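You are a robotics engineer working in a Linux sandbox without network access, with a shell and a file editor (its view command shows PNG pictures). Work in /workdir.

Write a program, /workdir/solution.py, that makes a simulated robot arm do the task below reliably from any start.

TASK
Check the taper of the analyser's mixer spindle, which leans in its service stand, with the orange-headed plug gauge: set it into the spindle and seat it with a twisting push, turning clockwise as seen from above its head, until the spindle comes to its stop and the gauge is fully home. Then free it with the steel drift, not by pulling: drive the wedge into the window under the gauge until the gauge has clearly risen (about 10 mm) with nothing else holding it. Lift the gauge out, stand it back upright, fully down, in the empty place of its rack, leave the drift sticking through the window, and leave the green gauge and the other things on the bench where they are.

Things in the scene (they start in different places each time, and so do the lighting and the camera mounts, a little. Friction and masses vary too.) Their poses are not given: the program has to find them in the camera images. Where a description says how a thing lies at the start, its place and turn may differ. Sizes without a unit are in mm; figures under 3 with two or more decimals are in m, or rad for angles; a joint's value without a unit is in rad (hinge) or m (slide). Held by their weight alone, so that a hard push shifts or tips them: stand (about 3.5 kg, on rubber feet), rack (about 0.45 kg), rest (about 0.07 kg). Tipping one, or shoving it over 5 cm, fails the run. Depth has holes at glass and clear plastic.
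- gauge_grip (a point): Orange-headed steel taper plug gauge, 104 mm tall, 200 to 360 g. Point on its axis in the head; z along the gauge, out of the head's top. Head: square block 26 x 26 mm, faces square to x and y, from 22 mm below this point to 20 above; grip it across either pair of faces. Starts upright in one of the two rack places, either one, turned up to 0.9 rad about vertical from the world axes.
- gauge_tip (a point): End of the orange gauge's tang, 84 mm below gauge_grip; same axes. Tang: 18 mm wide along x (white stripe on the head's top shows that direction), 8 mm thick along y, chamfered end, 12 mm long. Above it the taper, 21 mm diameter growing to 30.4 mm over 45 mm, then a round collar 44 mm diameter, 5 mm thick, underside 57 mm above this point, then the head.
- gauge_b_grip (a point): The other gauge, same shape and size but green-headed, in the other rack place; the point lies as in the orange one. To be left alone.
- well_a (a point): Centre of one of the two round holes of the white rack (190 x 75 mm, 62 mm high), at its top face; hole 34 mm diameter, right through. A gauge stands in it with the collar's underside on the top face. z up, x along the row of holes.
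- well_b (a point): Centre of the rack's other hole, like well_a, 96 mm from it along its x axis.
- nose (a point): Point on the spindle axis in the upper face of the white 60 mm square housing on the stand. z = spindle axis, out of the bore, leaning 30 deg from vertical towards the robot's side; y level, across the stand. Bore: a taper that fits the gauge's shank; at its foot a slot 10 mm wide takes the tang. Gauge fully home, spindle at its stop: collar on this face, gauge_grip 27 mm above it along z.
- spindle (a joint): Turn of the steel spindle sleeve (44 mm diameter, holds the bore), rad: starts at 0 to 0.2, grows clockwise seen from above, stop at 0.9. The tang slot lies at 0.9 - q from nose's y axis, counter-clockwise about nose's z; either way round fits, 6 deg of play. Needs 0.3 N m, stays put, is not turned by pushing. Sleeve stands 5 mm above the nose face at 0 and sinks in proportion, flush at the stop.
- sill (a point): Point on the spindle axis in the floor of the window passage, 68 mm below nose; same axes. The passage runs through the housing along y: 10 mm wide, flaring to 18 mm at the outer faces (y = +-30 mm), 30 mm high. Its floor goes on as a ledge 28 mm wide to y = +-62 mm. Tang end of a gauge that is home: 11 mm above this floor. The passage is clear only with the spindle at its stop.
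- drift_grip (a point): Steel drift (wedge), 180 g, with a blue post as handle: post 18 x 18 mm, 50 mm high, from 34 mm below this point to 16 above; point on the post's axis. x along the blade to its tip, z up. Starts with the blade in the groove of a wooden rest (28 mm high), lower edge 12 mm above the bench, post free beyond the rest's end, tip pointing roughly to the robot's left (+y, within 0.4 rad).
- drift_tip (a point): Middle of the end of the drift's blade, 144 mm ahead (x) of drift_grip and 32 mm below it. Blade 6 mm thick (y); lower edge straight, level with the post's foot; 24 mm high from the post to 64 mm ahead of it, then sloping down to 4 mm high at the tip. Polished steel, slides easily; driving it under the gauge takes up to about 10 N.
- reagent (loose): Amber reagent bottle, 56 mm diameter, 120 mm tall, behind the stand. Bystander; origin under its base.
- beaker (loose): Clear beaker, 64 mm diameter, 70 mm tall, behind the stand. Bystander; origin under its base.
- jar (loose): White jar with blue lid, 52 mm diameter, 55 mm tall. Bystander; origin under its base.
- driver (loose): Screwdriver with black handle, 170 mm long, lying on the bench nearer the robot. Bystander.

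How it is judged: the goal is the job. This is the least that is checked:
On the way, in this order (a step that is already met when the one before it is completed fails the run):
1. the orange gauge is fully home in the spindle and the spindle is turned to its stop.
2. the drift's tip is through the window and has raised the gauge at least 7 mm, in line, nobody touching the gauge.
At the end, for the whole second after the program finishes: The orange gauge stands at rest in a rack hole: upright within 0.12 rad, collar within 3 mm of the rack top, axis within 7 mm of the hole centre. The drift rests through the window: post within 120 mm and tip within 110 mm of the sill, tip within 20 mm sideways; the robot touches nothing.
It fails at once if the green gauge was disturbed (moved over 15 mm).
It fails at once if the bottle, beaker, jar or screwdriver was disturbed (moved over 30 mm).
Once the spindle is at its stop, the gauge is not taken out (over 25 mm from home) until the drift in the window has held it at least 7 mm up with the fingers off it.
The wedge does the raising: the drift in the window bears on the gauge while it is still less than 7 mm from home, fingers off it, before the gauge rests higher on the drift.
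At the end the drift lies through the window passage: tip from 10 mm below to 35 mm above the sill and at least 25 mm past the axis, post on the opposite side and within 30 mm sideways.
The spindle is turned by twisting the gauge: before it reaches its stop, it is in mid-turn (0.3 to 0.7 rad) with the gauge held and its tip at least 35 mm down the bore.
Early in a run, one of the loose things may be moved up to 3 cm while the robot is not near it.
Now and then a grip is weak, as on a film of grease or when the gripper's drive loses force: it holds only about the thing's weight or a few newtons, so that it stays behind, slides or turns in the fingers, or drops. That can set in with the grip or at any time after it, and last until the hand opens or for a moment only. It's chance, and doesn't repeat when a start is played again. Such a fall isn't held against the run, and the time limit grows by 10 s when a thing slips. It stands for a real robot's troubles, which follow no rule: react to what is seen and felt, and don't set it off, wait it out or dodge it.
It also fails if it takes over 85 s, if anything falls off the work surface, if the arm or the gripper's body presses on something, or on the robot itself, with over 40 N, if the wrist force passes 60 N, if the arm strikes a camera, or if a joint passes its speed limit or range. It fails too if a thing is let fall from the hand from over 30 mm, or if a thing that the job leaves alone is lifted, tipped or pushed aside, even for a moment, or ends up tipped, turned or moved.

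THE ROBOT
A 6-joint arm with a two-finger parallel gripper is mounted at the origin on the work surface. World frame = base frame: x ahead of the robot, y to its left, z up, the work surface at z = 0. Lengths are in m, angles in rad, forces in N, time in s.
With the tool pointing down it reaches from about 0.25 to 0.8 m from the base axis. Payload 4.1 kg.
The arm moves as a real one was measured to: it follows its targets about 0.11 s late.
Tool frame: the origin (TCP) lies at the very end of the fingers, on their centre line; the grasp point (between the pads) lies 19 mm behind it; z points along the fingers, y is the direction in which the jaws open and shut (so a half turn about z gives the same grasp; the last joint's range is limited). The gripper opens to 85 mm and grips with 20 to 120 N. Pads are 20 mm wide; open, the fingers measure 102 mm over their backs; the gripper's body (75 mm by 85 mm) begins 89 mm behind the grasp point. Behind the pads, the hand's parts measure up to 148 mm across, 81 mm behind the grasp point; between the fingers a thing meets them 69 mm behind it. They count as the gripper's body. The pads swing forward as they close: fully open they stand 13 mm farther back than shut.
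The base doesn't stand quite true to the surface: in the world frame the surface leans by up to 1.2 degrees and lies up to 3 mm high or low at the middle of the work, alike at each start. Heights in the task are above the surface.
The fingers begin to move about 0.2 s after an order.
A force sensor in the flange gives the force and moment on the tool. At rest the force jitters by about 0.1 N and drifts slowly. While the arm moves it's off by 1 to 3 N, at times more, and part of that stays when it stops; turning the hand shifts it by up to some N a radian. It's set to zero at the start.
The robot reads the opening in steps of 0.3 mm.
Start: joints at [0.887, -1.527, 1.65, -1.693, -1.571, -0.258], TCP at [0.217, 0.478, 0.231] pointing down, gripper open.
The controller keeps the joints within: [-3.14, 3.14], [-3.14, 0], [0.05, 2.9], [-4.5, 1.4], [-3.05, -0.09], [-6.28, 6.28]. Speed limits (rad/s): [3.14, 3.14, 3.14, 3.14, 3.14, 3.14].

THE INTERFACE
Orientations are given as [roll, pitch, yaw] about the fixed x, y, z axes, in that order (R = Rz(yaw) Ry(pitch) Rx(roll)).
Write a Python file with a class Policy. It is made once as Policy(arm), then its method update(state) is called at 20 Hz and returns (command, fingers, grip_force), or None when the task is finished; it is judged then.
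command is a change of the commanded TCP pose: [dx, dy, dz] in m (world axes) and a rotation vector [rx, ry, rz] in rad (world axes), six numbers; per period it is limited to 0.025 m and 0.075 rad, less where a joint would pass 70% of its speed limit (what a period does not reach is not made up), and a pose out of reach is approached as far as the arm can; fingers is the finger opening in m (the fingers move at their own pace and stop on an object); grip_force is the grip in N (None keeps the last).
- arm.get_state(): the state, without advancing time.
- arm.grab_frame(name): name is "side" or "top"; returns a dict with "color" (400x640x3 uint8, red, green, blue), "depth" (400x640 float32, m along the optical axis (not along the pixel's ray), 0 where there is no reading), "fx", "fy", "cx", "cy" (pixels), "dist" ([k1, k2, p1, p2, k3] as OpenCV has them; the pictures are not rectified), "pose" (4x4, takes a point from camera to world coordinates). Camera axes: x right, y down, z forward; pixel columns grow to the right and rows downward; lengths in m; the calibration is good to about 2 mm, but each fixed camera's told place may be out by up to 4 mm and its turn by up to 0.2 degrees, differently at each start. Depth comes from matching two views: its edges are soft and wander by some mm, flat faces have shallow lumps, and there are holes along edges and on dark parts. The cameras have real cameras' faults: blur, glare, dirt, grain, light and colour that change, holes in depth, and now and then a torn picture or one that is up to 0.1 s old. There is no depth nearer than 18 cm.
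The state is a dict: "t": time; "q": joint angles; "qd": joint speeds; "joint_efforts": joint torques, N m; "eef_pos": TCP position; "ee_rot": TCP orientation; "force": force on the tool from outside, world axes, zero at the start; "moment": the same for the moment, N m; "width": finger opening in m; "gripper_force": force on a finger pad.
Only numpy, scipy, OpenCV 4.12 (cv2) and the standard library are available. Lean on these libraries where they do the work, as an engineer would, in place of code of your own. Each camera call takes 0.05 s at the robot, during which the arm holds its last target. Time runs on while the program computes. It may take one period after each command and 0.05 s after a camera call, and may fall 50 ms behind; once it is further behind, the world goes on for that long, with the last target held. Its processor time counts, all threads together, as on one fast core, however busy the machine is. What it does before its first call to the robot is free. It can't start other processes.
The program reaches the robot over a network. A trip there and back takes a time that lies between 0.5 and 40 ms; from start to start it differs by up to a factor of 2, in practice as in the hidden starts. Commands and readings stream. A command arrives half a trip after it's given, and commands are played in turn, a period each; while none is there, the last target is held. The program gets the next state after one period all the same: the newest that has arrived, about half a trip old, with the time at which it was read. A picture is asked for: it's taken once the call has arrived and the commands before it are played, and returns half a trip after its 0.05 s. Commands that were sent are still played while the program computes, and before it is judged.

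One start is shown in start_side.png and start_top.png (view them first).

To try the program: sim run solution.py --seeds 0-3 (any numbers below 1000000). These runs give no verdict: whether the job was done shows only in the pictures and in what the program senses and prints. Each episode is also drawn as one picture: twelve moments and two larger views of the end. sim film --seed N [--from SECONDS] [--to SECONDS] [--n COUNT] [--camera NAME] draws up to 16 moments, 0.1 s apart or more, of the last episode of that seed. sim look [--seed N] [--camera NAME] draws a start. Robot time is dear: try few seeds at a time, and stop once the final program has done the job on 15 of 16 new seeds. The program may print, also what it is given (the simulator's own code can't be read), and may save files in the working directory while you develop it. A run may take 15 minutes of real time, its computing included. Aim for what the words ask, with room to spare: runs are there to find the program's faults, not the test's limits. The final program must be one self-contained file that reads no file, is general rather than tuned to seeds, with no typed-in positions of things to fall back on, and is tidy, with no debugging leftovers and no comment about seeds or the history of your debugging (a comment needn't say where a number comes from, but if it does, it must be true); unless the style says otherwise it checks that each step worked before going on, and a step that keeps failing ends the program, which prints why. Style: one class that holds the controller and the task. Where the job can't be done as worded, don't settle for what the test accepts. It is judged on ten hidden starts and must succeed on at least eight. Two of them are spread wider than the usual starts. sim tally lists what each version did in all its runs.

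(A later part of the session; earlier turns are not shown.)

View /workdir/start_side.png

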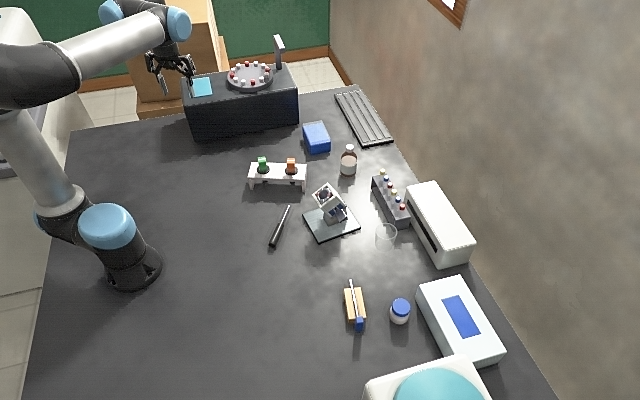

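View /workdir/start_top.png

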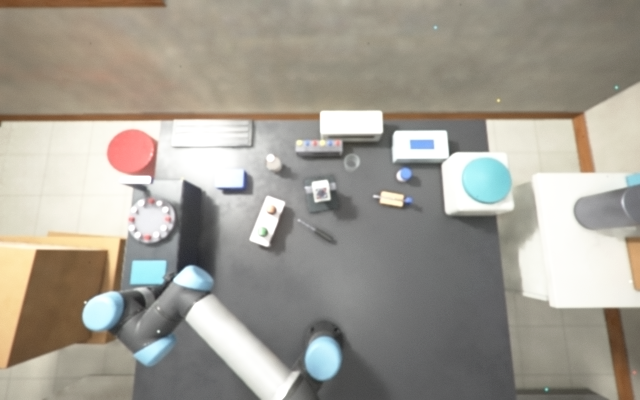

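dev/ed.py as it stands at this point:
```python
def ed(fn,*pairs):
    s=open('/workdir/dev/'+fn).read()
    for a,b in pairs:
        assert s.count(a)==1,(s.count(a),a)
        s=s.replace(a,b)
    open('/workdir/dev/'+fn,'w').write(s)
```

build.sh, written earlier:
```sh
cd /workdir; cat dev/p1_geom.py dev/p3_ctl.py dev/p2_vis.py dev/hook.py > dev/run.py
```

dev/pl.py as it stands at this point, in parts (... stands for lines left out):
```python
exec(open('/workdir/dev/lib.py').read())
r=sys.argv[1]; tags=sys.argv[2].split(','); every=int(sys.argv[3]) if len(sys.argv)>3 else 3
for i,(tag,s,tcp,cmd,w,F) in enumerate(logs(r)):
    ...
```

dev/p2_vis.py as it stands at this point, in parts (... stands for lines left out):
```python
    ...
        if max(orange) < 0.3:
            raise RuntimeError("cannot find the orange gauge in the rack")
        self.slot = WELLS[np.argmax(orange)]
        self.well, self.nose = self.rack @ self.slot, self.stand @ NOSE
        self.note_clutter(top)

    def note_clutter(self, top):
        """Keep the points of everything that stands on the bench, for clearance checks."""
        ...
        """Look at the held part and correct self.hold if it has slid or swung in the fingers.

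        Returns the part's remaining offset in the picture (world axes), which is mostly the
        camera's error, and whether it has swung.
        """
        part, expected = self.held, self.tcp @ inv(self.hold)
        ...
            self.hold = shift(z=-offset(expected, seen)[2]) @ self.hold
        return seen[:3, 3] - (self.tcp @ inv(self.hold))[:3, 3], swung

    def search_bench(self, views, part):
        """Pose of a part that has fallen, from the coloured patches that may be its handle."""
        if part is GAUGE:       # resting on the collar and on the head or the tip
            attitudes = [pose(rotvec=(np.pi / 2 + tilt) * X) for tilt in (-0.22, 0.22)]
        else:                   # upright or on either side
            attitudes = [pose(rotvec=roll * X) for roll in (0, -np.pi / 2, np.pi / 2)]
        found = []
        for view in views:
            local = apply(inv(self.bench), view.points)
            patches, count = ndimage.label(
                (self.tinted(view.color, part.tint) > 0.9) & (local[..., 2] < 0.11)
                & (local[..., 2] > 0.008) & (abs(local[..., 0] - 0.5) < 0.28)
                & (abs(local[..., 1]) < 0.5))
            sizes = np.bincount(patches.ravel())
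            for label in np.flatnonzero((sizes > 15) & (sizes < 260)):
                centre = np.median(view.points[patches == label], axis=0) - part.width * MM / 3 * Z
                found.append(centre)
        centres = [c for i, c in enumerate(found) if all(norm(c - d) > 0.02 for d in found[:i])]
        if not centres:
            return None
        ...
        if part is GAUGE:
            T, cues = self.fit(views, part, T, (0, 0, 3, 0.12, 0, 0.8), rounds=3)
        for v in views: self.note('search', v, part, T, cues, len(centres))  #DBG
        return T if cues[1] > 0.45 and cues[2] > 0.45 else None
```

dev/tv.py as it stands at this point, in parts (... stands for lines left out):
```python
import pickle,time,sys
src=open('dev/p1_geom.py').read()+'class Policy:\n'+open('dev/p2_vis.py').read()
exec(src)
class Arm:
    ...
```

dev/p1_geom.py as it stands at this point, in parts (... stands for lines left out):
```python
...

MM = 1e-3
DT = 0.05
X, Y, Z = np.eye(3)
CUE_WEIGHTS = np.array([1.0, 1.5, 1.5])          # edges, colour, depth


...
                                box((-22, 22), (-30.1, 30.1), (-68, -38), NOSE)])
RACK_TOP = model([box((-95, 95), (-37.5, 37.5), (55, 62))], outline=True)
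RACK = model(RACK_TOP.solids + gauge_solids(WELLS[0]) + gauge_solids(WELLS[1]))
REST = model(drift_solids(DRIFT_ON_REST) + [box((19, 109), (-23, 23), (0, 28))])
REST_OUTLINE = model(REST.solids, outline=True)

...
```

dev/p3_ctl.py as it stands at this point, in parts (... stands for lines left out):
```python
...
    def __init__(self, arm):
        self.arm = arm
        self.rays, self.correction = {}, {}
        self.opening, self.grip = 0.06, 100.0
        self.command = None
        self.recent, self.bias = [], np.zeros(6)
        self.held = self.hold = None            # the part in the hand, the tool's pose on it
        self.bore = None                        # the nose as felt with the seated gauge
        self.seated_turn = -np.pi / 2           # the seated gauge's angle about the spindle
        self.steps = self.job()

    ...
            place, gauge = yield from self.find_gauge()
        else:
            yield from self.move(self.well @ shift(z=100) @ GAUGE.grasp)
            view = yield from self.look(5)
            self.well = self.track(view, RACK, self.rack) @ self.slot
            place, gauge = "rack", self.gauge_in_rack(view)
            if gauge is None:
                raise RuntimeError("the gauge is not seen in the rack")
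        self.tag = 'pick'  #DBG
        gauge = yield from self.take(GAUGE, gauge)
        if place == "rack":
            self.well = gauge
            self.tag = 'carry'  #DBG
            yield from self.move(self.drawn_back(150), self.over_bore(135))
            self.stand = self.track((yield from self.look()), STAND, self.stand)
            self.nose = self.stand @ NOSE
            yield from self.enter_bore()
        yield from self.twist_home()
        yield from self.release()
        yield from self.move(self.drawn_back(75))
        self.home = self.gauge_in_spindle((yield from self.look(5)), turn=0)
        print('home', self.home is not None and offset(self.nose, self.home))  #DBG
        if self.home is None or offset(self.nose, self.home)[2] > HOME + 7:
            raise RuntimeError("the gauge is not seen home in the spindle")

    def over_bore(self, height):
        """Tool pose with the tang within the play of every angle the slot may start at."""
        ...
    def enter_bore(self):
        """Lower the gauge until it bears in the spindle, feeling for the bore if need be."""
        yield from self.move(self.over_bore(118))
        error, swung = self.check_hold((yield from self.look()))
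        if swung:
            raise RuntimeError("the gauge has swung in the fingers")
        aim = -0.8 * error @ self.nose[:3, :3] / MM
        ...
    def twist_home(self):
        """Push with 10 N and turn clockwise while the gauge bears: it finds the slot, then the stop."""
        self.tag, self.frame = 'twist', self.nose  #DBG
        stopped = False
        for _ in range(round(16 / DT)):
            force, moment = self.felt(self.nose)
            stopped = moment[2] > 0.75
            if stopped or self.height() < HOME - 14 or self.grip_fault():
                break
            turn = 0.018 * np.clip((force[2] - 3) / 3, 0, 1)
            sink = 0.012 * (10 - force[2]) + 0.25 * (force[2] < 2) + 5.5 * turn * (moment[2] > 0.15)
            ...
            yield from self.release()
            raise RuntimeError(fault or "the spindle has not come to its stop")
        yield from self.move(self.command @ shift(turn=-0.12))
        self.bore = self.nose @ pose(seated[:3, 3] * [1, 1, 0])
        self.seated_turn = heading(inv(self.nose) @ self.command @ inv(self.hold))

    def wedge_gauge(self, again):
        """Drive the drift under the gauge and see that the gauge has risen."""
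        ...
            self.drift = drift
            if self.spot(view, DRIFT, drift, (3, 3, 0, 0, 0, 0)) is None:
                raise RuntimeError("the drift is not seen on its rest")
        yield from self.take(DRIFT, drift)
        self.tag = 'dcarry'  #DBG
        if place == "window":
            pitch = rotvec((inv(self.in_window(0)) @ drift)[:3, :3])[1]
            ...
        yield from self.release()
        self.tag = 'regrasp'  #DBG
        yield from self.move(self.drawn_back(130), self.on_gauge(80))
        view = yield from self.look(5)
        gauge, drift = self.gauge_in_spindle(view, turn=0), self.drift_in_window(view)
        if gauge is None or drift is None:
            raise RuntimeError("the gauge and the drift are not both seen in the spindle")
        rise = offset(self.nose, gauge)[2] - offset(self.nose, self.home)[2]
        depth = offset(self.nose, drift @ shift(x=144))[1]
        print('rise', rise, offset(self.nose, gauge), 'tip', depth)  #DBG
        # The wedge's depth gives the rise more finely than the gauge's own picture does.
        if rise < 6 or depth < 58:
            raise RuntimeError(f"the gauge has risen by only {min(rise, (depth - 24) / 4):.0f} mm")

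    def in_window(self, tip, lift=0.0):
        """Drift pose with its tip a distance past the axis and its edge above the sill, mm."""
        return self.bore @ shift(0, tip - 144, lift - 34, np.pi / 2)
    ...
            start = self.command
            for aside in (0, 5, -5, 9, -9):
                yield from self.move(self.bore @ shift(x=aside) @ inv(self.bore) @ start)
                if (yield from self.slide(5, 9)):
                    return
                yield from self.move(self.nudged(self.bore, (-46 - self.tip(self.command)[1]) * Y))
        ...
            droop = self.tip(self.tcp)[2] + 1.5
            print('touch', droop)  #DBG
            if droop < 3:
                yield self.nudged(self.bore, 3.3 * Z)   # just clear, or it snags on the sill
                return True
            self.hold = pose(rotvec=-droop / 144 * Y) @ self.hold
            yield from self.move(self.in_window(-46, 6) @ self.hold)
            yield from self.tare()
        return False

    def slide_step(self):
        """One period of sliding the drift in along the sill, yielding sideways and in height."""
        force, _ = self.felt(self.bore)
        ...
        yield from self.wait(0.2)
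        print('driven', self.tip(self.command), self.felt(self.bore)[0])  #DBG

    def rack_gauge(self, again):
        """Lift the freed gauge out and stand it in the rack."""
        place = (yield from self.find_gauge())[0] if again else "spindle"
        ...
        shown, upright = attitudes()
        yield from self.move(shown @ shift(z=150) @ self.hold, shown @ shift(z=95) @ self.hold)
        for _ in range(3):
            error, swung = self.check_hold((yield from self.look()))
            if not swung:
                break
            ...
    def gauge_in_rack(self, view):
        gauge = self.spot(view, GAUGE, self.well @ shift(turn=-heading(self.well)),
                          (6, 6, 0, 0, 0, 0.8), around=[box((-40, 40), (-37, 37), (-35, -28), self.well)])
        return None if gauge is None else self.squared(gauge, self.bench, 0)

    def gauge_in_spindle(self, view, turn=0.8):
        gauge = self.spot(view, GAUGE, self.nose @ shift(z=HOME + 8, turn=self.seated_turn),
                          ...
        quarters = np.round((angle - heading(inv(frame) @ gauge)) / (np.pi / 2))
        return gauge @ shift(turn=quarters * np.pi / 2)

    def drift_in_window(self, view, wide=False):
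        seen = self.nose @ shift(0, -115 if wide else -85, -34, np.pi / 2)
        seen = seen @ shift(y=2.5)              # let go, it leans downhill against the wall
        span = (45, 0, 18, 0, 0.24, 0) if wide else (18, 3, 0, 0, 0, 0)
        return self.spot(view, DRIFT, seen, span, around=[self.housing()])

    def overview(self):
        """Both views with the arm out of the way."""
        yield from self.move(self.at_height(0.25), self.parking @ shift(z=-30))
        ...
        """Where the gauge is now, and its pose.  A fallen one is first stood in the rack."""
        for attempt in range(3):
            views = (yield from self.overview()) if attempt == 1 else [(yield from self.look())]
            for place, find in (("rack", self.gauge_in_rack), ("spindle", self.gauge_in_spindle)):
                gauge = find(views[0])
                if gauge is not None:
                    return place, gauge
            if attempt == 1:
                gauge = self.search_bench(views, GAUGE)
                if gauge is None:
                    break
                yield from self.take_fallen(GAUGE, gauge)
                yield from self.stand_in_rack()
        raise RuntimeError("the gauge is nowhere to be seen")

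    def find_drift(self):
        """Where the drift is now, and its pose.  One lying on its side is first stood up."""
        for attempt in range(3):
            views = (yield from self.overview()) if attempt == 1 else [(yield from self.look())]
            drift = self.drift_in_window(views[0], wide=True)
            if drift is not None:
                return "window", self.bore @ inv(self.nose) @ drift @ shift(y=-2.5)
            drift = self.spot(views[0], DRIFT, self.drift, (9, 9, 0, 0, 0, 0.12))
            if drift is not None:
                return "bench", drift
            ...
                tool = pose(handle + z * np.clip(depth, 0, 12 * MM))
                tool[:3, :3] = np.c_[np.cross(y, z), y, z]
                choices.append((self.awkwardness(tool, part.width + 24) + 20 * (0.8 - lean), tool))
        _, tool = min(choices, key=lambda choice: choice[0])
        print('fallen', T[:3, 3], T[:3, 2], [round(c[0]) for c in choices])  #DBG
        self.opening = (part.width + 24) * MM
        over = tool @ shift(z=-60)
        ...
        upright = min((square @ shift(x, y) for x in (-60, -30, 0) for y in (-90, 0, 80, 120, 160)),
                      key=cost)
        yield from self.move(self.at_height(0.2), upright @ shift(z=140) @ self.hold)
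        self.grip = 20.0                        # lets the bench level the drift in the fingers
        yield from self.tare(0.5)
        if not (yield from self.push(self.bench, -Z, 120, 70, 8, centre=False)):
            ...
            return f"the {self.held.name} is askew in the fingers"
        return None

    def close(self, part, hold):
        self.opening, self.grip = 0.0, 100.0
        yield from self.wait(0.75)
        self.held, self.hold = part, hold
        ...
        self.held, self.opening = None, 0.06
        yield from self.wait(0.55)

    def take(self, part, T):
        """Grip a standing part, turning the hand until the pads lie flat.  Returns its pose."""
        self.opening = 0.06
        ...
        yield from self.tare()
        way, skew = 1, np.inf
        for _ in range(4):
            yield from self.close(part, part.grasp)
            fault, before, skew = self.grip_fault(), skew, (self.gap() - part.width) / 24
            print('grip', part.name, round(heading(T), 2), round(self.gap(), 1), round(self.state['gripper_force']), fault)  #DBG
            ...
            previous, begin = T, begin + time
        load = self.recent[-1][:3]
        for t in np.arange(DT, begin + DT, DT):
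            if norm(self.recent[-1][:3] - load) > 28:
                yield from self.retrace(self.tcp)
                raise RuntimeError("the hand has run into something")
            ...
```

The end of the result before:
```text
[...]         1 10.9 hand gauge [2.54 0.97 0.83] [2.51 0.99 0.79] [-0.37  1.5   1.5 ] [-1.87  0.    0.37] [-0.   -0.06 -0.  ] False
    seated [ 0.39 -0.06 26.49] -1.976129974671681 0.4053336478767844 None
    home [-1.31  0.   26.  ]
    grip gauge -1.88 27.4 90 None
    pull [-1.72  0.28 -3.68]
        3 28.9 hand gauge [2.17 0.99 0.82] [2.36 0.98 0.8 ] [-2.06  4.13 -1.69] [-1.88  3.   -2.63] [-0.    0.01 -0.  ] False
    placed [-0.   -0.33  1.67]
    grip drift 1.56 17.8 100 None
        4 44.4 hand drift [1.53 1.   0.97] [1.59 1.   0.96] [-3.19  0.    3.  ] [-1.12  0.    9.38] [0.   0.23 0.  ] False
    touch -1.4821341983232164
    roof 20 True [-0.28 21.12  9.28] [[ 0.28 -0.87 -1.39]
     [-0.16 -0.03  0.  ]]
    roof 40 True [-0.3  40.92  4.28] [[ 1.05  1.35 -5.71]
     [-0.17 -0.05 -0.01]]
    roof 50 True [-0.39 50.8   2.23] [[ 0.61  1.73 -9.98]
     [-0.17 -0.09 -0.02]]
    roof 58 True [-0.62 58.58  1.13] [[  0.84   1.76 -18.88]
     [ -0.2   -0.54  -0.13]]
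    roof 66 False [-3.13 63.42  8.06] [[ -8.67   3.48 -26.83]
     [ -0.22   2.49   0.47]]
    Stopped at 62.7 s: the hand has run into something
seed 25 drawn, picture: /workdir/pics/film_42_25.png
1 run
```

```bash
cd /workdir; python3 dev/pl.py r280957 down,twist 12 | head -30; cat > dev/yaw.py <<'E'
exec(open('/workdir/dev/lib.py').read())
HEAD=model(GAUGE.solids[:1]); HC=model(GAUGE.solids[:2])
A=[];E=[]
for d in sorted(glob.glob('/workdir/data/r[0-9]*')):
    r=d.split('/')[-1]; L=[l for l in logs(r) if l[0]=='carry']
    if not L: continue
    true=heading(L[0][2]); k,v,p,T,kw,nose=next(notes(r))
    w=lambda a:(a-true+np.pi/4)%(np.pi/2)-np.pi/4
    o=[w(heading(T))]
    S=T@shift(turn=-heading(T))
    for m in (HEAD,HC):
        o.append(w(heading(P.fit([v],m,S,(1.5,1.5,0,0,0,.8))[0])))
    best=max((P.fit([v],HC,S@shift(turn=a),(1.5,1.5,0,0,0,.06),rounds=3) for a in np.arange(-.7,.8,.175)),key=lambda f:f[1][0]); o.append(w(heading(best[0])))
    E.append(o); print(r,round(true,2),np.round(o,2)); A.append(sketch(P,v,GAUGE,T,14,14))
print(np.sqrt(np.mean(np.square(E),0))); sheet(A,7,size=220)
E
python3 dev/yaw.py
```

View /workdir/pics/a.png

View /workdir/pics/film_41_28.png

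```text
13.86 down [ -0.4  -0.  103.7] -0.721 [-4.  -0.2 -2.9] [-0.03  1.31 -0.07] 18.5 101
14.72 down [  7.8  -5.7 105.3] -0.721 [-0.1 -0.2  0.1] [-0.01 -0.01  0.01] 18.5 101
15.32 down [ 7.8 -5.7 98.5] -0.721 [0.9 0.4 0.2] [0.01 0.01 0.02] 18.5 101
15.92 down [ 7.9 -5.7 94.4] -0.721 [ 0.6 -0.1 -1.7] [-0.03  0.02  0.02] 18.5 101
16.52 down [ 12.8  -5.7 101.2] -0.721 [-0.  -0.1  0.1] [0.   0.02 0.  ] 18.5 101
17.12 down [12.8 -5.7 93.7] -0.721 [ 0.1 -0.1  0.2] [-0.01  0.01 -0.  ] 18.5 101
17.72 down [12.8 -5.7 85.4] -0.721 [-0.1 -0.9  1. ] [-0.   -0.07  0.01] 18.5 101
18.32 down [13.1 -5.7 77.3] -0.721 [ 1.3 -0.7  1.1] [-0.02 -0.3  -0.  ] 18.5 101
18.92 down [14.  -5.7 65.7] -0.721 [ 1.3 -0.7  1.3] [-0.05 -0.45  0.01] 18.5 101
19.52 down [15.2 -5.7 55.7] -0.721 [ 0.8 -1.3  0.7] [-0.01 -0.36 -0.02] 18.5 101
20.12 twist [15.2 -5.8 50.4] -0.721 [-2.8 -0.6  6.6] [-0.32  0.82  0.  ] 18.5 102
20.72 twist [14.4 -6.4 49.8] -0.819 [-2.4 -2.9  5. ] [-0.78  0.66  0.07] 18.5 101
21.32 twist [13.5 -7.8 49.1] -0.982 [-3.4 -3.6  6.9] [-1.34  1.07  0.11] 18.5 102
21.92 twist [12.2 -9.6 48.8] -1.195 [-5.  -3.4 12.2] [-1.56  1.52  0.16] 18.5 102
22.52 twist [ 10.3 -11.5  48.8] -1.411 [-4.1 -2.1 15.2] [-1.39  1.37  0.11] 18.5 103
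23.12 twist [  8.4 -13.1  49.1] -1.627 [-3.7 -2.1 11.6] [-1.05  1.38  0.11] 18.5 102
23.72 twist [  6.3 -14.2  49.1] -1.843 [-4.4 -1.2 13.8] [-0.72  1.87  0.16] 18.5 102
24.32 twist [  4.  -14.7  49. ] -2.058 [-6.7 -0.5 18.5] [-0.39  2.46  0.19] 18.5 103
24.92 twist [  1.5 -14.8  49. ] -2.274 [-5.6  1.7 18. ] [-0.07  2.53  0.17] 18.5 103
25.52 twist [ -0.9 -14.5  48.9] -2.49 [-5.6  2.4 17.8] [0.52 2.53 0.19] 18.5 103
26.12 twist [ -3.3 -13.6  48.9] -2.706 [-5.   3.2 17.4] [0.94 2.38 0.24] 18.5 103
26.72 twist [ -5.6 -12.2  48.8] -2.922 [-3.9  4.5 17.6] [1.28 2.13 0.21] 18.5 103
27.32 twist [ -7.6 -10.3  48.7] -3.138 [-2.   4.6 17.2] [1.53 1.41 0.2 ] 18.5 103
27.92 twist [-9.  -8.2 48.6] 2.929 [-0.9  5.3 17.1] [1.77 0.96 0.21] 18.5 103
28.52 twist [-9.8 -5.7 48.6] 2.713 [ 1.3  5.9 16.2] [2.03 0.42 0.23] 18.5 103
29.12 twist [-9.9 -3.3 48.4] 2.497 [ 3.2  5.7 15.6] [ 2.09 -0.03  0.2 ] 18.5 103
29.72 twist [-9.5 -1.  47.8] 2.281 [ 6.5  5.7 11.7] [ 2.03 -0.85  0.24] 18.5 102
30.32 twist [-8.3  1.2 47.3] 2.065 [ 6.4  3.7 15.8] [ 1.46 -0.66  0.36] 18.5 102
30.92 twist [-7.1  3.1 46.8] 1.849 [ 7.2  3.6 13.9] [ 1.41 -1.07  0.38] 18.5 102
31.52 twist [-5.5  5.2 47.3] 1.633 [ 3.6  2.6 24.2] [ 1.43 -0.67  0.21] 18.5 103
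r082347 -0.27 [-0.   -0.01  0.04 -0.12]
r098845 -0.23 [-0.   -0.05 -0.   -0.16]
r143322 -0.02 [0.   0.01 0.02 0.02]
r145836 -0.17 [-0.12 -0.36 -0.35 -0.34]
r219647 -0.5 [ 0.09 -0.12  0.49 -0.12]
r280957 0.55 [-0.61  0.14 -0.22  0.15]
r373625 -0.16 [-0.   -0.   -0.    0.02]
r408317 0.08 [-0.    0.01  0.06  0.05]
r463318 -0.23 [-0.   -0.01 -0.02 -0.  ]
r484989 -0.29 [-0.   -0.11 -0.39 -0.1 ]
r533611 -0.41 [-0.   -0.1  -0.11 -0.11]
r572232 -0.26 [ 0.   -0.02 -0.01  0.01]
r632398 -0.19 [-0.   -0.04 -0.07 -0.06]
r678037 0.65 [ 0.   -0.04 -0.01 -0.01]
r747760 -0.52 [-0.   -0.07 -0.39 -0.09]
r780204 -0.22 [-0.    0.07  0.08  0.09]
r819826 -0.53 [-0.    0.12 -0.   -0.01]
r862244 -0.24 [-0.   -0.02 -0.02 -0.01]
r986019 0.5 [-0.08  0.09  0.15  0.14]
[0.14 0.11 0.2  0.12]
```

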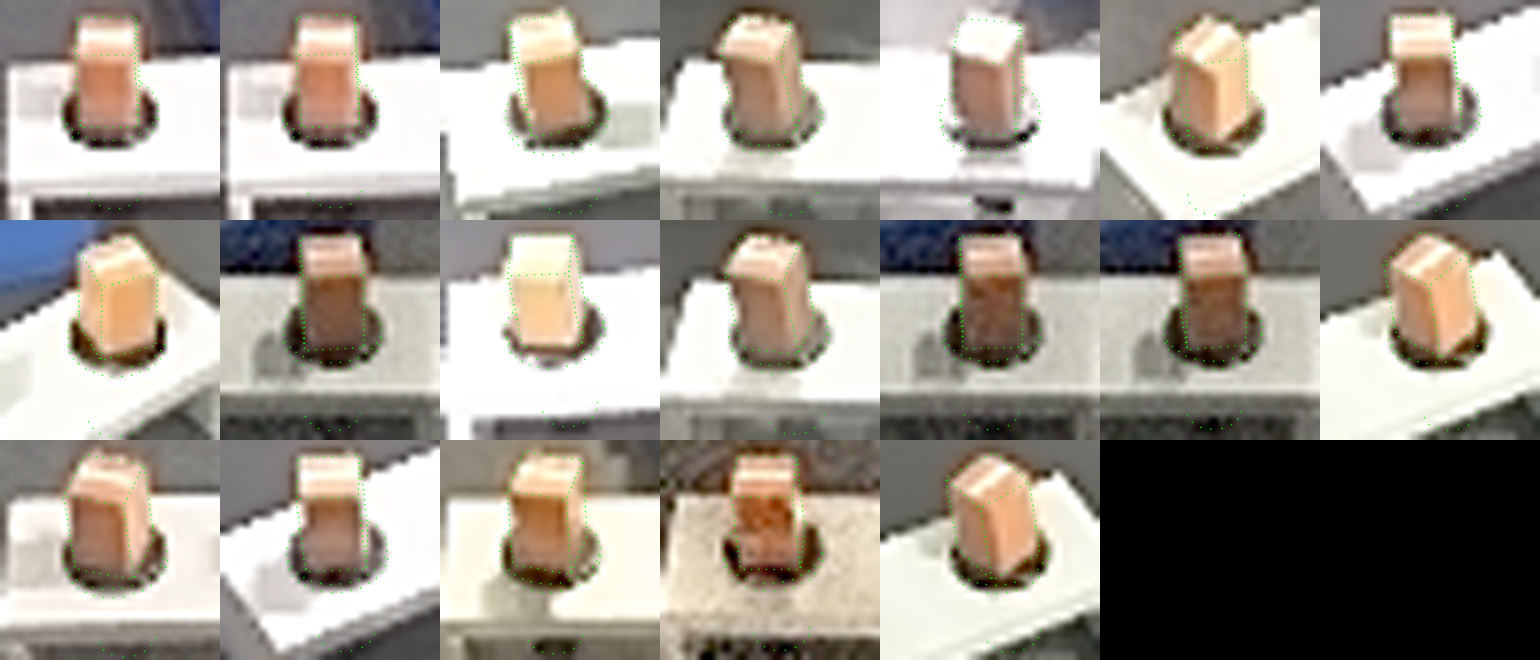

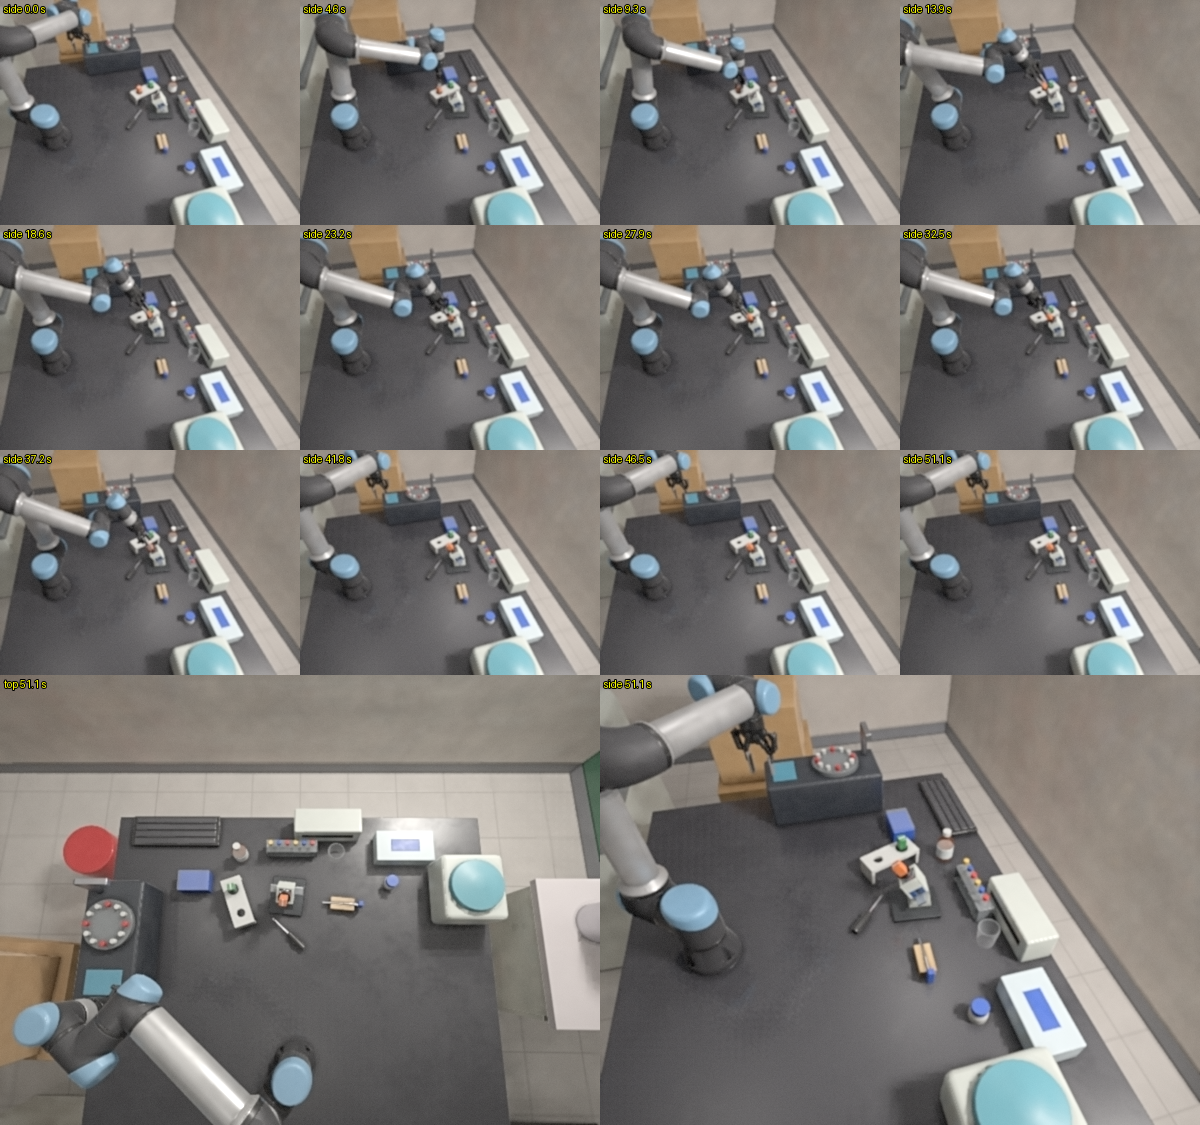

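```bash
cd /workdir/dev; python3 - <<'E'
from ed import ed
s=open('p2_vis.py').read()
def between(a,b): return s[s.index(a):s.index(b)]
ed('p2_vis.py',
('''        camera's error, and whether it has swung.''','''        camera's error, and whether it has shifted too far to be used as it is.'''),
(between("        if swung:\n","    def search_bench"),'''        shifted = swung
        if swung:
            seen = tilted
        elif cues[2] < 0.5:                     # hidden by the arm
            seen = expected
        slid = offset(expected, seen)
        if part is GAUGE:
            shifted = swung or abs(slid[0]) > 10 or abs(slid[2]) > 12
        if shifted:
            self.hold = inv(seen) @ self.tcp
        elif part is GAUGE and abs(slid[2]) > 6:
            self.hold = shift(z=-slid[2]) @ self.hold
        return seen[:3, 3] - (self.tcp @ inv(self.hold))[:3, 3], shifted

'''),
('''        for view in views:
            local''','''        for view, first in zip(views, self.first_views):
            was_there = ndimage.binary_dilation(self.tinted(first.color, part.tint) > 0.5)
            local'''),
("(self.tinted(view.color, part.tint) > 0.9) & (local[..., 2] < 0.11)\n                & (local[..., 2] > 0.008) & (abs(local[..., 0] - 0.5) < 0.28)\n                & (abs(local[..., 1]) < 0.5))",
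 "(self.tinted(view.color, part.tint) > 0.9) & (abs(local[..., 2] - 0.06) < 0.052)\n                & (abs(local[..., 0] - 0.5) < 0.28) & (abs(local[..., 1]) < 0.5))"),
('''                centre = np.median(view.points[patches == label], axis=0) - part.width * MM / 3 * Z
                found.append(centre)
''','''                patch = patches == label
                if was_there[patch].mean() < 0.85:
                    found.append(np.median(view.points[patch], axis=0) - part.width * MM / 3 * Z)
'''),
("from the coloured patches that may be","from the new coloured patches that may be"),
("cues[1] > 0.45 and cues[2] > 0.45 else","cues[1] > 0.45 and cues[2] > 0.55 else"),
("        self.note_clutter(top)\n","        self.first_views = side, top\n        self.note_clutter(top)\n"),
('''    def spot(''','''    def track_stand(self, view):
        """Follow the stand if it has been pushed; what was felt or seen on it moves along."""
        stand, _ = self.fit([view], STAND, self.stand, (9, 9, 0, 0, 0, 0.06))
        change = stand @ inv(self.stand)
        print('stand', offset(self.stand, stand), heading(change))  #DBG
        if norm(offset(self.stand, stand)) > 1.5:
            self.stand, self.nose, self.bore = stand, change @ self.nose, change @ self.bore

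    def spot('''),
("self.well, self.nose = self.rack @ self.slot, self.stand @ NOSE","self.well = self.rack @ self.slot\n        self.nose = self.bore = self.stand @ NOSE"),
)
ed('p1_geom.py',("REST = model(drift","HEAD = model(gauge_solids()[:1])\nREST = model(drift"))
s=open('p3_ctl.py').read()
ed('p3_ctl.py',
("        self.bore = None                        # the nose as felt with the seated gauge\n",""),
("            self.nose = self.stand @ NOSE\n","            self.nose = self.bore = self.stand @ NOSE\n"),
('''        self.home = self.gauge_in_spindle((yield from self.look(5)), turn=0)
        print('home', self.home is not None and offset(self.nose, self.home))  #DBG
        if self.home is None or offset(self.nose, self.home)[2] > HOME + 7:
            raise RuntimeError("the gauge is not seen home in the spindle")
''','''        view = yield from self.look(5)
        self.track_stand(view)
        gauge = self.gauge_in_spindle(view, turn=0)
        if gauge is None or offset(self.nose, gauge)[2] > HOME + 7:
            raise RuntimeError("the gauge is not seen home in the spindle")
        self.home = offset(self.nose, gauge)[2]
        print('home', offset(self.nose, gauge))  #DBG
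'''),
('''error, swung = self.check_hold((yield from self.look()))
        if swung:
            raise RuntimeError("the gauge has swung in the fingers")''','''error, shifted = self.check_hold((yield from self.look()))
        if shifted:
            raise RuntimeError("the gauge has shifted in the fingers")'''),
('''            error, swung = self.check_hold((yield from self.look()))
            if not swung:''','''            error, shifted = self.check_hold((yield from self.look()))
            if not shifted:'''),
('''        stopped = False
        for _ in range(round(16 / DT)):''','''        stopped = False
        for _ in range(round(14 / DT)):'''),
('''            stopped = moment[2] > 0.75
            if stopped or self.height() < HOME - 14 or self.grip_fault():
''','''            stopped, binding = moment[2] > 0.7, norm(moment[:2]) > 1.8
            if stopped or binding or self.height() < HOME - 14 or self.grip_fault():
'''),
('''        self.bore = self.nose @ pose(seated[:3, 3] * [1, 1, 0])
        self.seated_turn = heading(inv(self.nose) @ self.command @ inv(self.hold))
''','''        self.bore = self.nose @ pose(seated[:3, 3] * [1, 1, 0])        # the nose as felt
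        self.seated_turn = -np.pi / 2 - past + 0.14
'''),
(between("        yield from self.take(DRIFT, drift)\n","    def in_window"),'''        yield from self.take(DRIFT, drift, LIGHT if place == "window" else FIRM)
        self.tag = 'dcarry'  #DBG
        if place == "window":
            yield from self.tare()
        else:
            yield from self.enter_window()
        yield from self.drive()
        yield from self.release()
        self.tag = 'regrasp'  #DBG
        yield from self.move(self.drawn_back(130), self.on_gauge(80))
        view = yield from self.look(5)
        self.track_stand(view)
        gauge, drift = self.gauge_in_spindle(view, turn=0), self.drift_in_window(view)
        if gauge is None or drift is None:
            raise RuntimeError("the gauge and the drift are not both seen in the spindle")
        # Two readings of the rise: the gauge's own place, and, more finely, the wedge's depth.
        rise = offset(self.nose, gauge)[2] - self.home
        depth = offset(self.nose, drift @ shift(x=144))[1]
        print('rise', rise, offset(self.nose, gauge), 'tip', depth)  #DBG
        if rise < 5 or depth < 57:
            raise RuntimeError(f"the gauge has risen by only {min(rise, (depth - 23) / 4):.0f} mm")

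'''),
("                if (yield from self.slide(5, 9)):","                if (yield from self.slide(5, 22)):"),
("                yield self.nudged(self.bore, 3.3 * Z)   # just clear, or it snags on the sill\n","                yield self.nudged(self.bore, 1.6 * Z)\n"),
(between("    def slide_step","    def rack_gauge"),'''    def slide(self, goal, speed, until=None):
        """Slide the tip in to a goal (mm past the axis), yielding sideways and in height.

        False if it is blocked: the force is kept under what would push the stand away.
        """
        self.tag, self.frame = 'drive', self.bore  #DBG
        while self.tip(self.command)[1] < goal and not (until and until()):
            force, _ = self.felt(self.bore)
            if force[1] < -7.5:
                yield self.nudged(self.bore, -4 * Y)
                print('BLOCKED', self.tip(self.command), force)  #DBG
                return False
            excess = force - np.clip(force, (-1.5, -np.inf, -1.0), (1.5, np.inf, 4.0))
            yield self.nudged(self.bore, np.clip(0.025 * excess, -0.4, 0.4) + speed * DT * Y)
        return True

    def drive(self):
        """Drive the wedge, which rises 1 in 4, for 44 mm beyond the point where it meets the tang."""
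        goal = 70
        if self.tip(self.command)[1] < 10:
            yield from self.slide(5, 22)
            free = self.felt(self.bore)[1][0]
            yield from self.slide(36, 22, until=lambda: self.felt(self.bore)[1][0] < free - 0.25)
            goal = np.clip(self.tip(self.tcp)[1] + 44, 58, 72)
            print('onset', self.tip(self.tcp)[1])  #DBG
            yield from self.slide(goal - 25, 22)
        # The sleeve's roof clears the blade by only about 1 mm, so it has to lie flat on the sill.
        for _ in range(3):
            if self.grip != LIGHT or _:
                self.opening = (DRIFT.width + 2.5) * MM
                yield from self.wait(0.45)
                yield from self.close(DRIFT, self.hold, LIGHT)
                yield from self.tare(0.2)
            if (yield from self.slide(goal, 14)):
                break
        yield from self.wait(0.15)
        print('driven', self.tip(self.command), self.felt(self.bore)[0], self.gap(), self.state['gripper_force'])  #DBG

'''),
('''        return None if gauge is None else self.squared(gauge, self.bench, 0)
''','''        if gauge is None:
            return None
        gauge, _ = self.fit([view], HEAD, gauge, (1.5, 1.5, 0, 0, 0, 0.8))
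        gauge, _ = self.fit([view], GAUGE, gauge, (1.5, 1.5, 0, 0, 0, 0.06))
        return self.squared(gauge, self.bench, 0)
'''),
(between("    def drift_in_window","    def overview"),'''    def drift_in_window(self, view):
        lying = self.nose @ shift(-2.5, -105, -34, np.pi / 2)      # leaning on the lower wall
        return self.spot(view, DRIFT, lying, (36, 3, 0, 0, 0, 0), around=[self.housing()])

'''),
('''            drift = self.drift_in_window(views[0], wide=True)
            if drift is not None:
                return "window", self.bore @ inv(self.nose) @ drift @ shift(y=-2.5)
''','''            drift = self.drift_in_window(views[0])
            if drift is not None:
                return "window", self.in_window(offset(self.nose, drift)[1] + 144)
'''),
('''            for place, find in''','''            self.track_stand(views[0])
            for place, find in'''),
("        _, tool = min(choices, key=lambda choice: choice[0])\n","        cost, tool = min(choices, key=lambda choice: choice[0])\n        if cost > 90:\n            raise RuntimeError(f\"the fallen {part.name} lies where the hand cannot get at it\")\n"),
("    def close(self, part, hold):\n        self.opening, self.grip = 0.0, 100.0","    def close(self, part, hold, grip=FIRM):\n        self.opening, self.grip = 0.0, grip"),
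("def take(self, part, T):","def take(self, part, T, grip=FIRM):"),
("self.close(part, part.grasp)","self.close(part, part.grasp, grip)"),
("self.opening, self.grip = 0.06, 100.0","self.opening, self.grip = 0.06, FIRM"),
("self.grip = 20.0                        #","self.grip = LIGHT                       #"),
("            if norm(self.recent[-1][:3] - load) > 28:","            force = self.recent[-1][:3]\n            if norm(force - load) > 25 and norm(force) > norm(load) + 10:"),
)
ed('p1_geom.py',("X, Y, Z = np.eye(3)\n","FIRM, LIGHT = 100.0, 25.0                       # grip forces\nX, Y, Z = np.eye(3)\n"))
E
sh build.sh; cd ..; sim run dev/run.py --seeds 21,24,25,27 | grep -v spot
```

```text
seed 21: ran (83.88 s, 2.1 s of it while the program computed)
  peaks (forces smoothed over 0.04 s; joint_speed as a share of its limit): {'wrist_N': 26.32, 'joint_speed': 0.39}
  printed:
    /workdir/data/r446086
    half [3.07 3.16 0.09]
    grip gauge -0.21 26.4 98 None
        1 9.7 hand gauge [2.03 1.   0.84] [2.05 1.   0.85] [-1.31  2.63  0.37] [-1.5   2.25  0.  ] [-0.    0.02 -0.  ] False
    seated [ 0.11 -0.74 31.85] -0.7206182092250881 0.7206182092250881 None
    16.3 s, seat_gauge: the spindle has not come to its stop
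    stand [ 0.   -0.19  0.  ] 0.0037492809555454668
    grip gauge -0.92 26.5 98 None
    seated [ 0.08 -0.22 32.63] -0.6749402469997775 0.6749402469997774 None
    20.9 s, seat_gauge: the spindle has not come to its stop
    stand [ 0.   -0.37  0.  ] 0.007498564619666003
    grip gauge -1.16 26.2 42 the grip on the gauge is weak
    grip gauge -1.16 26.4 97 None
    seated [ 0.3  -0.19 32.23] -0.9181479163904067 -0.6526484104044898 None
    27.2 s, seat_gauge: the spindle has not come to its stop
    stand [-0.19 -0.37  0.  ] 0.0037492809555454486
    grip gauge -1.09 26.2 59 None
    seated [-0.38 -0.51 25.77] -1.9013444667304964 0.33054813993559984 None
    stand [ 0.   -0.37  0.  ] 0.007498564619666003
    home [-0.19  0.   26.94]
    grip drift 1.48 18.1 101 None
        10 43.6 hand drift [1.57 1.   0.95] [1.87 1.   0.95] [-0.19  1.5   0.56] [2.25 0.38 4.88] [0.   0.22 0.  ] False
    touch -1.0584334183439972
    onset 23.918736071128404
    BLOCKED [ 0.02 58.7  -1.74] [ 1.24 -7.63  0.6 ]
    BLOCKED [ 0.02 58.9  -1.74] [ 0.88 -8.5   1.57]
    BLOCKED [ 0.02 58.4  -1.74] [ 0.05 -8.21  0.38]
    driven [ 0.02 58.4  -1.74] [ 0.35  2.13 -1.37] 17.984110074937345 27.21510797739029
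    stand [ 0.19 -0.38 -0.  ] 0.007498564619666048
    rise 8.999999999999925 [-2.44  0.   35.94] tip 55.500000000000036
    58.9 s, wedge_gauge: the gauge has risen by only 8 mm
    grip drift 1.4 18.0 27 None
    BLOCKED [ 0.   56.26  0.  ] [ 0.19 -7.63  0.92]
    BLOCKED [ 0.   56.46 -0.  ] [-0.22 -8.96 -0.01]
    BLOCKED [ 0.   55.96 -0.  ] [-0.25 -8.17  1.27]
    driven [ 0.   55.96 -0.  ] [ 0.82  2.15 -1.18] 17.995880528092385 27.465543150901794
    stand [ 0.   -0.37  0.  ] 0.007498564619666003
    rise 8.250000000000004 [-3.19  0.   35.19] tip 57.56250000000003
    grip gauge -1.9 26.2 99 None
        16 75.9 hand gauge [1.68 0.98 0.75] [1.68 0.98 0.78] [ 0.75  2.25 -5.25] [ 0.75  2.25 -4.87] [0.   0.04 0.  ] False
    placed [-0.03  0.    2.58]
    end tip [ -6.44  56.44 -34.  ]
    Done at 82.3 s.
seed 24: ran (98.85 s, 1.88 s of it while the program computed)
  peaks (forces smoothed over 0.04 s; joint_speed as a share of its limit): {'wrist_N': 23.18, 'joint_speed': 0.37}
  printed:
    /workdir/data/r381488
    half [-1.59  5.21  0.04]
    grip gauge -0.51 26.8 99 None
        1 10.0 hand gauge [1.87 1.   0.87] [1.87 1.   0.87] [ 0.19 -1.31  1.69] [ 0.37 -1.5   1.88] [ 0.    0.01 -0.  ] False
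    seated [ 0.66  0.86 28.81] -0.7206920793153496 0.7206920793153495 None
    17.0 s, seat_gauge: the spindle has not come to its stop
    stand [0.   0.19 0.  ] -0.0037494952248706315
    grip gauge -0.65 26.5 99 None
    seated [ 2.59  2.26 26.94] -1.900893459431098 0.33009713263620144 None
    stand [0.   0.19 0.  ] -0.0037494952248706315
    home [-0.56  0.   26.56]
    grip drift 1.75 18.1 101 None
        6 33.0 hand drift [2.25 0.9  0.99] [2.25 0.91 0.99] [0.56 2.81 5.06] [0.75 3.   4.5 ] [ 0.   -0.01  0.  ] False
    37.1 s, wedge_gauge: the drift's tip does not meet the ledge
    grip drift 1.57 18.1 101 None
        9 47.4 hand drift [2.02 0.92 0.97] [2.36 0.95 0.99] [0.75 3.   2.25] [0.75 3.   4.13] [ 0.    0.04 -0.  ] False
    touch -1.5523698872694793
    onset 18.56200099962052
    BLOCKED [ 0.   54.6  -2.06] [-0.42 -8.52 -1.74]
    BLOCKED [ 0.   54.8  -2.09] [ 0.12 -9.42 -1.94]
    BLOCKED [ 0.   54.3  -2.11] [ 0.48 -7.67 -1.65]
    driven [ 0.   54.3  -2.11] [0.19 1.57 0.99] 17.991326934695245 27.368658185005188
    stand [0.   0.19 0.  ] -0.0037494952248706315
    rise 8.437499999999957 [-2.06  0.   35.  ] tip 55.687500000000014
    62.6 s, wedge_gauge: the gauge has risen by only 8 mm
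    grip drift 1.7 18.0 27 None
    BLOCKED [ 0.   56.02 -0.02] [ 1.75 -7.86 -1.8 ]
    BLOCKED [-0.   56.22 -0.02] [ 1.3  -8.06 -1.75]
    BLOCKED [-0.   56.42 -0.07] [ 0.94 -8.53 -2.27]
    driven [-0.   56.42 -0.07] [0.88 0.8  0.68] 18.01364926606417 27.843601405620575
    stand [0.   0.19 0.  ] -0.0037494952248706315
    rise 9.562499999999943 [-1.12 -0.   36.13] tip 55.312500000000014
    73.6 s, wedge_gauge: the gauge has risen by only 8 mm
    grip drift 1.7 18.0 27 None
    BLOCKED [ 0.   55.84 -0.  ] [ 0.21 -7.91 -1.94]
    BLOCKED [ 0.01 56.74 -0.07] [ 1.52 -9.4  -2.85]
    BLOCKED [ 0.01 56.94 -0.11] [ 0.85 -9.9  -2.41]
    driven [ 0.01 56.94 -0.11] [0.29 5.09 1.26] 18.02123326569796 28.004963099956512
    stand [0.   0.19 0.  ] -0.0037494952248706315
    rise 9.374999999999936 [-1.69  0.   35.94] tip 57.37500000000001
    grip gauge -1.6 26.0 100 None
        18 90.8 hand gauge [1.72 0.93 0.78] [1.73 0.95 0.84] [ 0.19  0.56 -7.69] [ 0.75 -0.75 -6.37] [ 0.    0.08 -0.  ] False
    placed [-0.02  0.05 -2.83]
    end tip [ -9.25  56.81 -34.  ]
    Done at 97.3 s.
seed 25: ran (65.83 s, 1.7 s of it while the program computed)
  peaks (forces smoothed over 0.04 s; joint_speed as a share of its limit): {'wrist_N': 15.55, 'joint_speed': 0.44}
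  printed:
    /workdir/data/r182875
    half [-1.82 -0.85 -0.03]
    grip gauge 0.64 26.1 9 the grip on the gauge is weak
    grip gauge 0.64 26.0 12 the grip on the gauge is weak
    grip gauge 0.64 26.5 99 None
    9.1 s, seat_gauge: the gauge slipped out of the fingers
    stand [  9.94 -13.31   0.  ] 0.022496990216463845
    grip gauge 0.65 26.5 99 None
        2 17.8 hand gauge [2.54 0.89 0.79] [2.61 0.89 0.79] [-2.44  0.19  1.69] [-3.37  0.38  0.75] [-0.   -0.03  0.  ] False
    seated [-0.15 -2.01 26.61] -1.8851216456015767 0.3143253188066799 None
    stand [-0.37  0.19 -0.  ] -0.0037494916695535872
    home [-1.69  0.   26.94]
    grip drift 1.56 17.8 100 None
        5 35.3 hand drift [1.52 1.   0.99] [1.51 1.   0.95] [-2.63  1.31  2.63] [-2.25  0.    4.13] [-0.    0.07 -0.  ] False
    touch -1.4796536792001116
    onset 27.121877579966185
    BLOCKED [ 0.   62.   -1.53] [ 0.62 -7.55  0.62]
    BLOCKED [ 0.   61.5  -1.53] [ 0.67 -7.96 -0.97]
    BLOCKED [ 0.   61.7  -1.53] [ 0.05 -9.35  0.47]
    driven [ 0.   61.7  -1.53] [0.51 2.65 0.81] 18.005625934004787 27.672892212867737
    stand [ 0.19  0.19 -0.  ] -0.0037494916695535872
    rise 9.187500000000018 [-2.81 -0.   36.12] tip 57.75000000000001
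    grip gauge -1.78 26.0 100 None
        8 56.7 hand gauge [2.2  0.96 0.8 ] [2.19 0.96 0.8 ] [-4.12  2.44 -3.75] [-3.37  1.5  -2.63] [0.   0.02 0.  ] False
    placed [-0.09 -0.42  3.02]
    end tip [ -7.56  58.69 -34.  ]
    Done at 64.3 s.
seed 27: ran (35.91 s, 1.61 s of it while the program computed)
  peaks (forces smoothed over 0.04 s; joint_speed as a share of its limit): {'wrist_N': 19.9, 'joint_speed': 0.34}
  printed:
    /workdir/data/r425674
    half [ 3.08 -3.72  0.01]
    grip gauge -0.52 26.8 99 None
        1 9.3 hand gauge [2.17 1.   0.89] [2.3  1.   0.88] [-1.12  0.19  1.88] [-1.87  0.38  1.12] [ 0.   -0.04 -0.  ] False
    seated [-0.02 -1.05 30.46] -0.7208118611126529 0.720811861112653 None
    16.1 s, seat_gauge: the spindle has not come to its stop
    stand [-0.  0.  0.] 7.132174909023363e-18
    grip gauge -0.89 26.8 99 None
    seated [-0.05 -0.34 32.23] -0.7458477848615579 0.7458477848615579 None
    20.7 s, seat_gauge: the spindle has not come to its stop
    stand [ 0.19 -0.19  0.  ] -0.003749488674697817
    grip gauge -0.92 26.8 99 None
    seated [-0.13 -0.31 32.22] -0.7683150012230973 0.7683150012230973 None
    25.3 s, seat_gauge: the spindle has not come to its stop
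    stand [ 0.19 -0.19  0.  ] -0.003749488674697817
    grip gauge -0.92 26.5 99 None
    seated [-0.08 -0.35 32.61] -0.7683279746643361 0.7683279746643361 None
    30.0 s, seat_gauge: the spindle has not come to its stop
    stand [ 0.19 -0.19  0.  ] -0.003749488674697817
    grip gauge -0.93 26.8 99 None
    seated [ 0.01 -0.36 32.41] -0.7833492756254046 0.7833492756254046 None
    34.6 s, seat_gauge: the spindle has not come to its stop
    Stopped at 34.6 s: seat_gauge keeps failing: the spindle has not come to its stop
seed 21 drawn, picture: /workdir/pics/film_46_21.png
seed 24 drawn, picture: /workdir/pics/film_46_24.png
seed 25 drawn, picture: /workdir/pics/film_46_25.png
seed 27 drawn, picture: /workdir/pics/film_46_27.png
4 run
```

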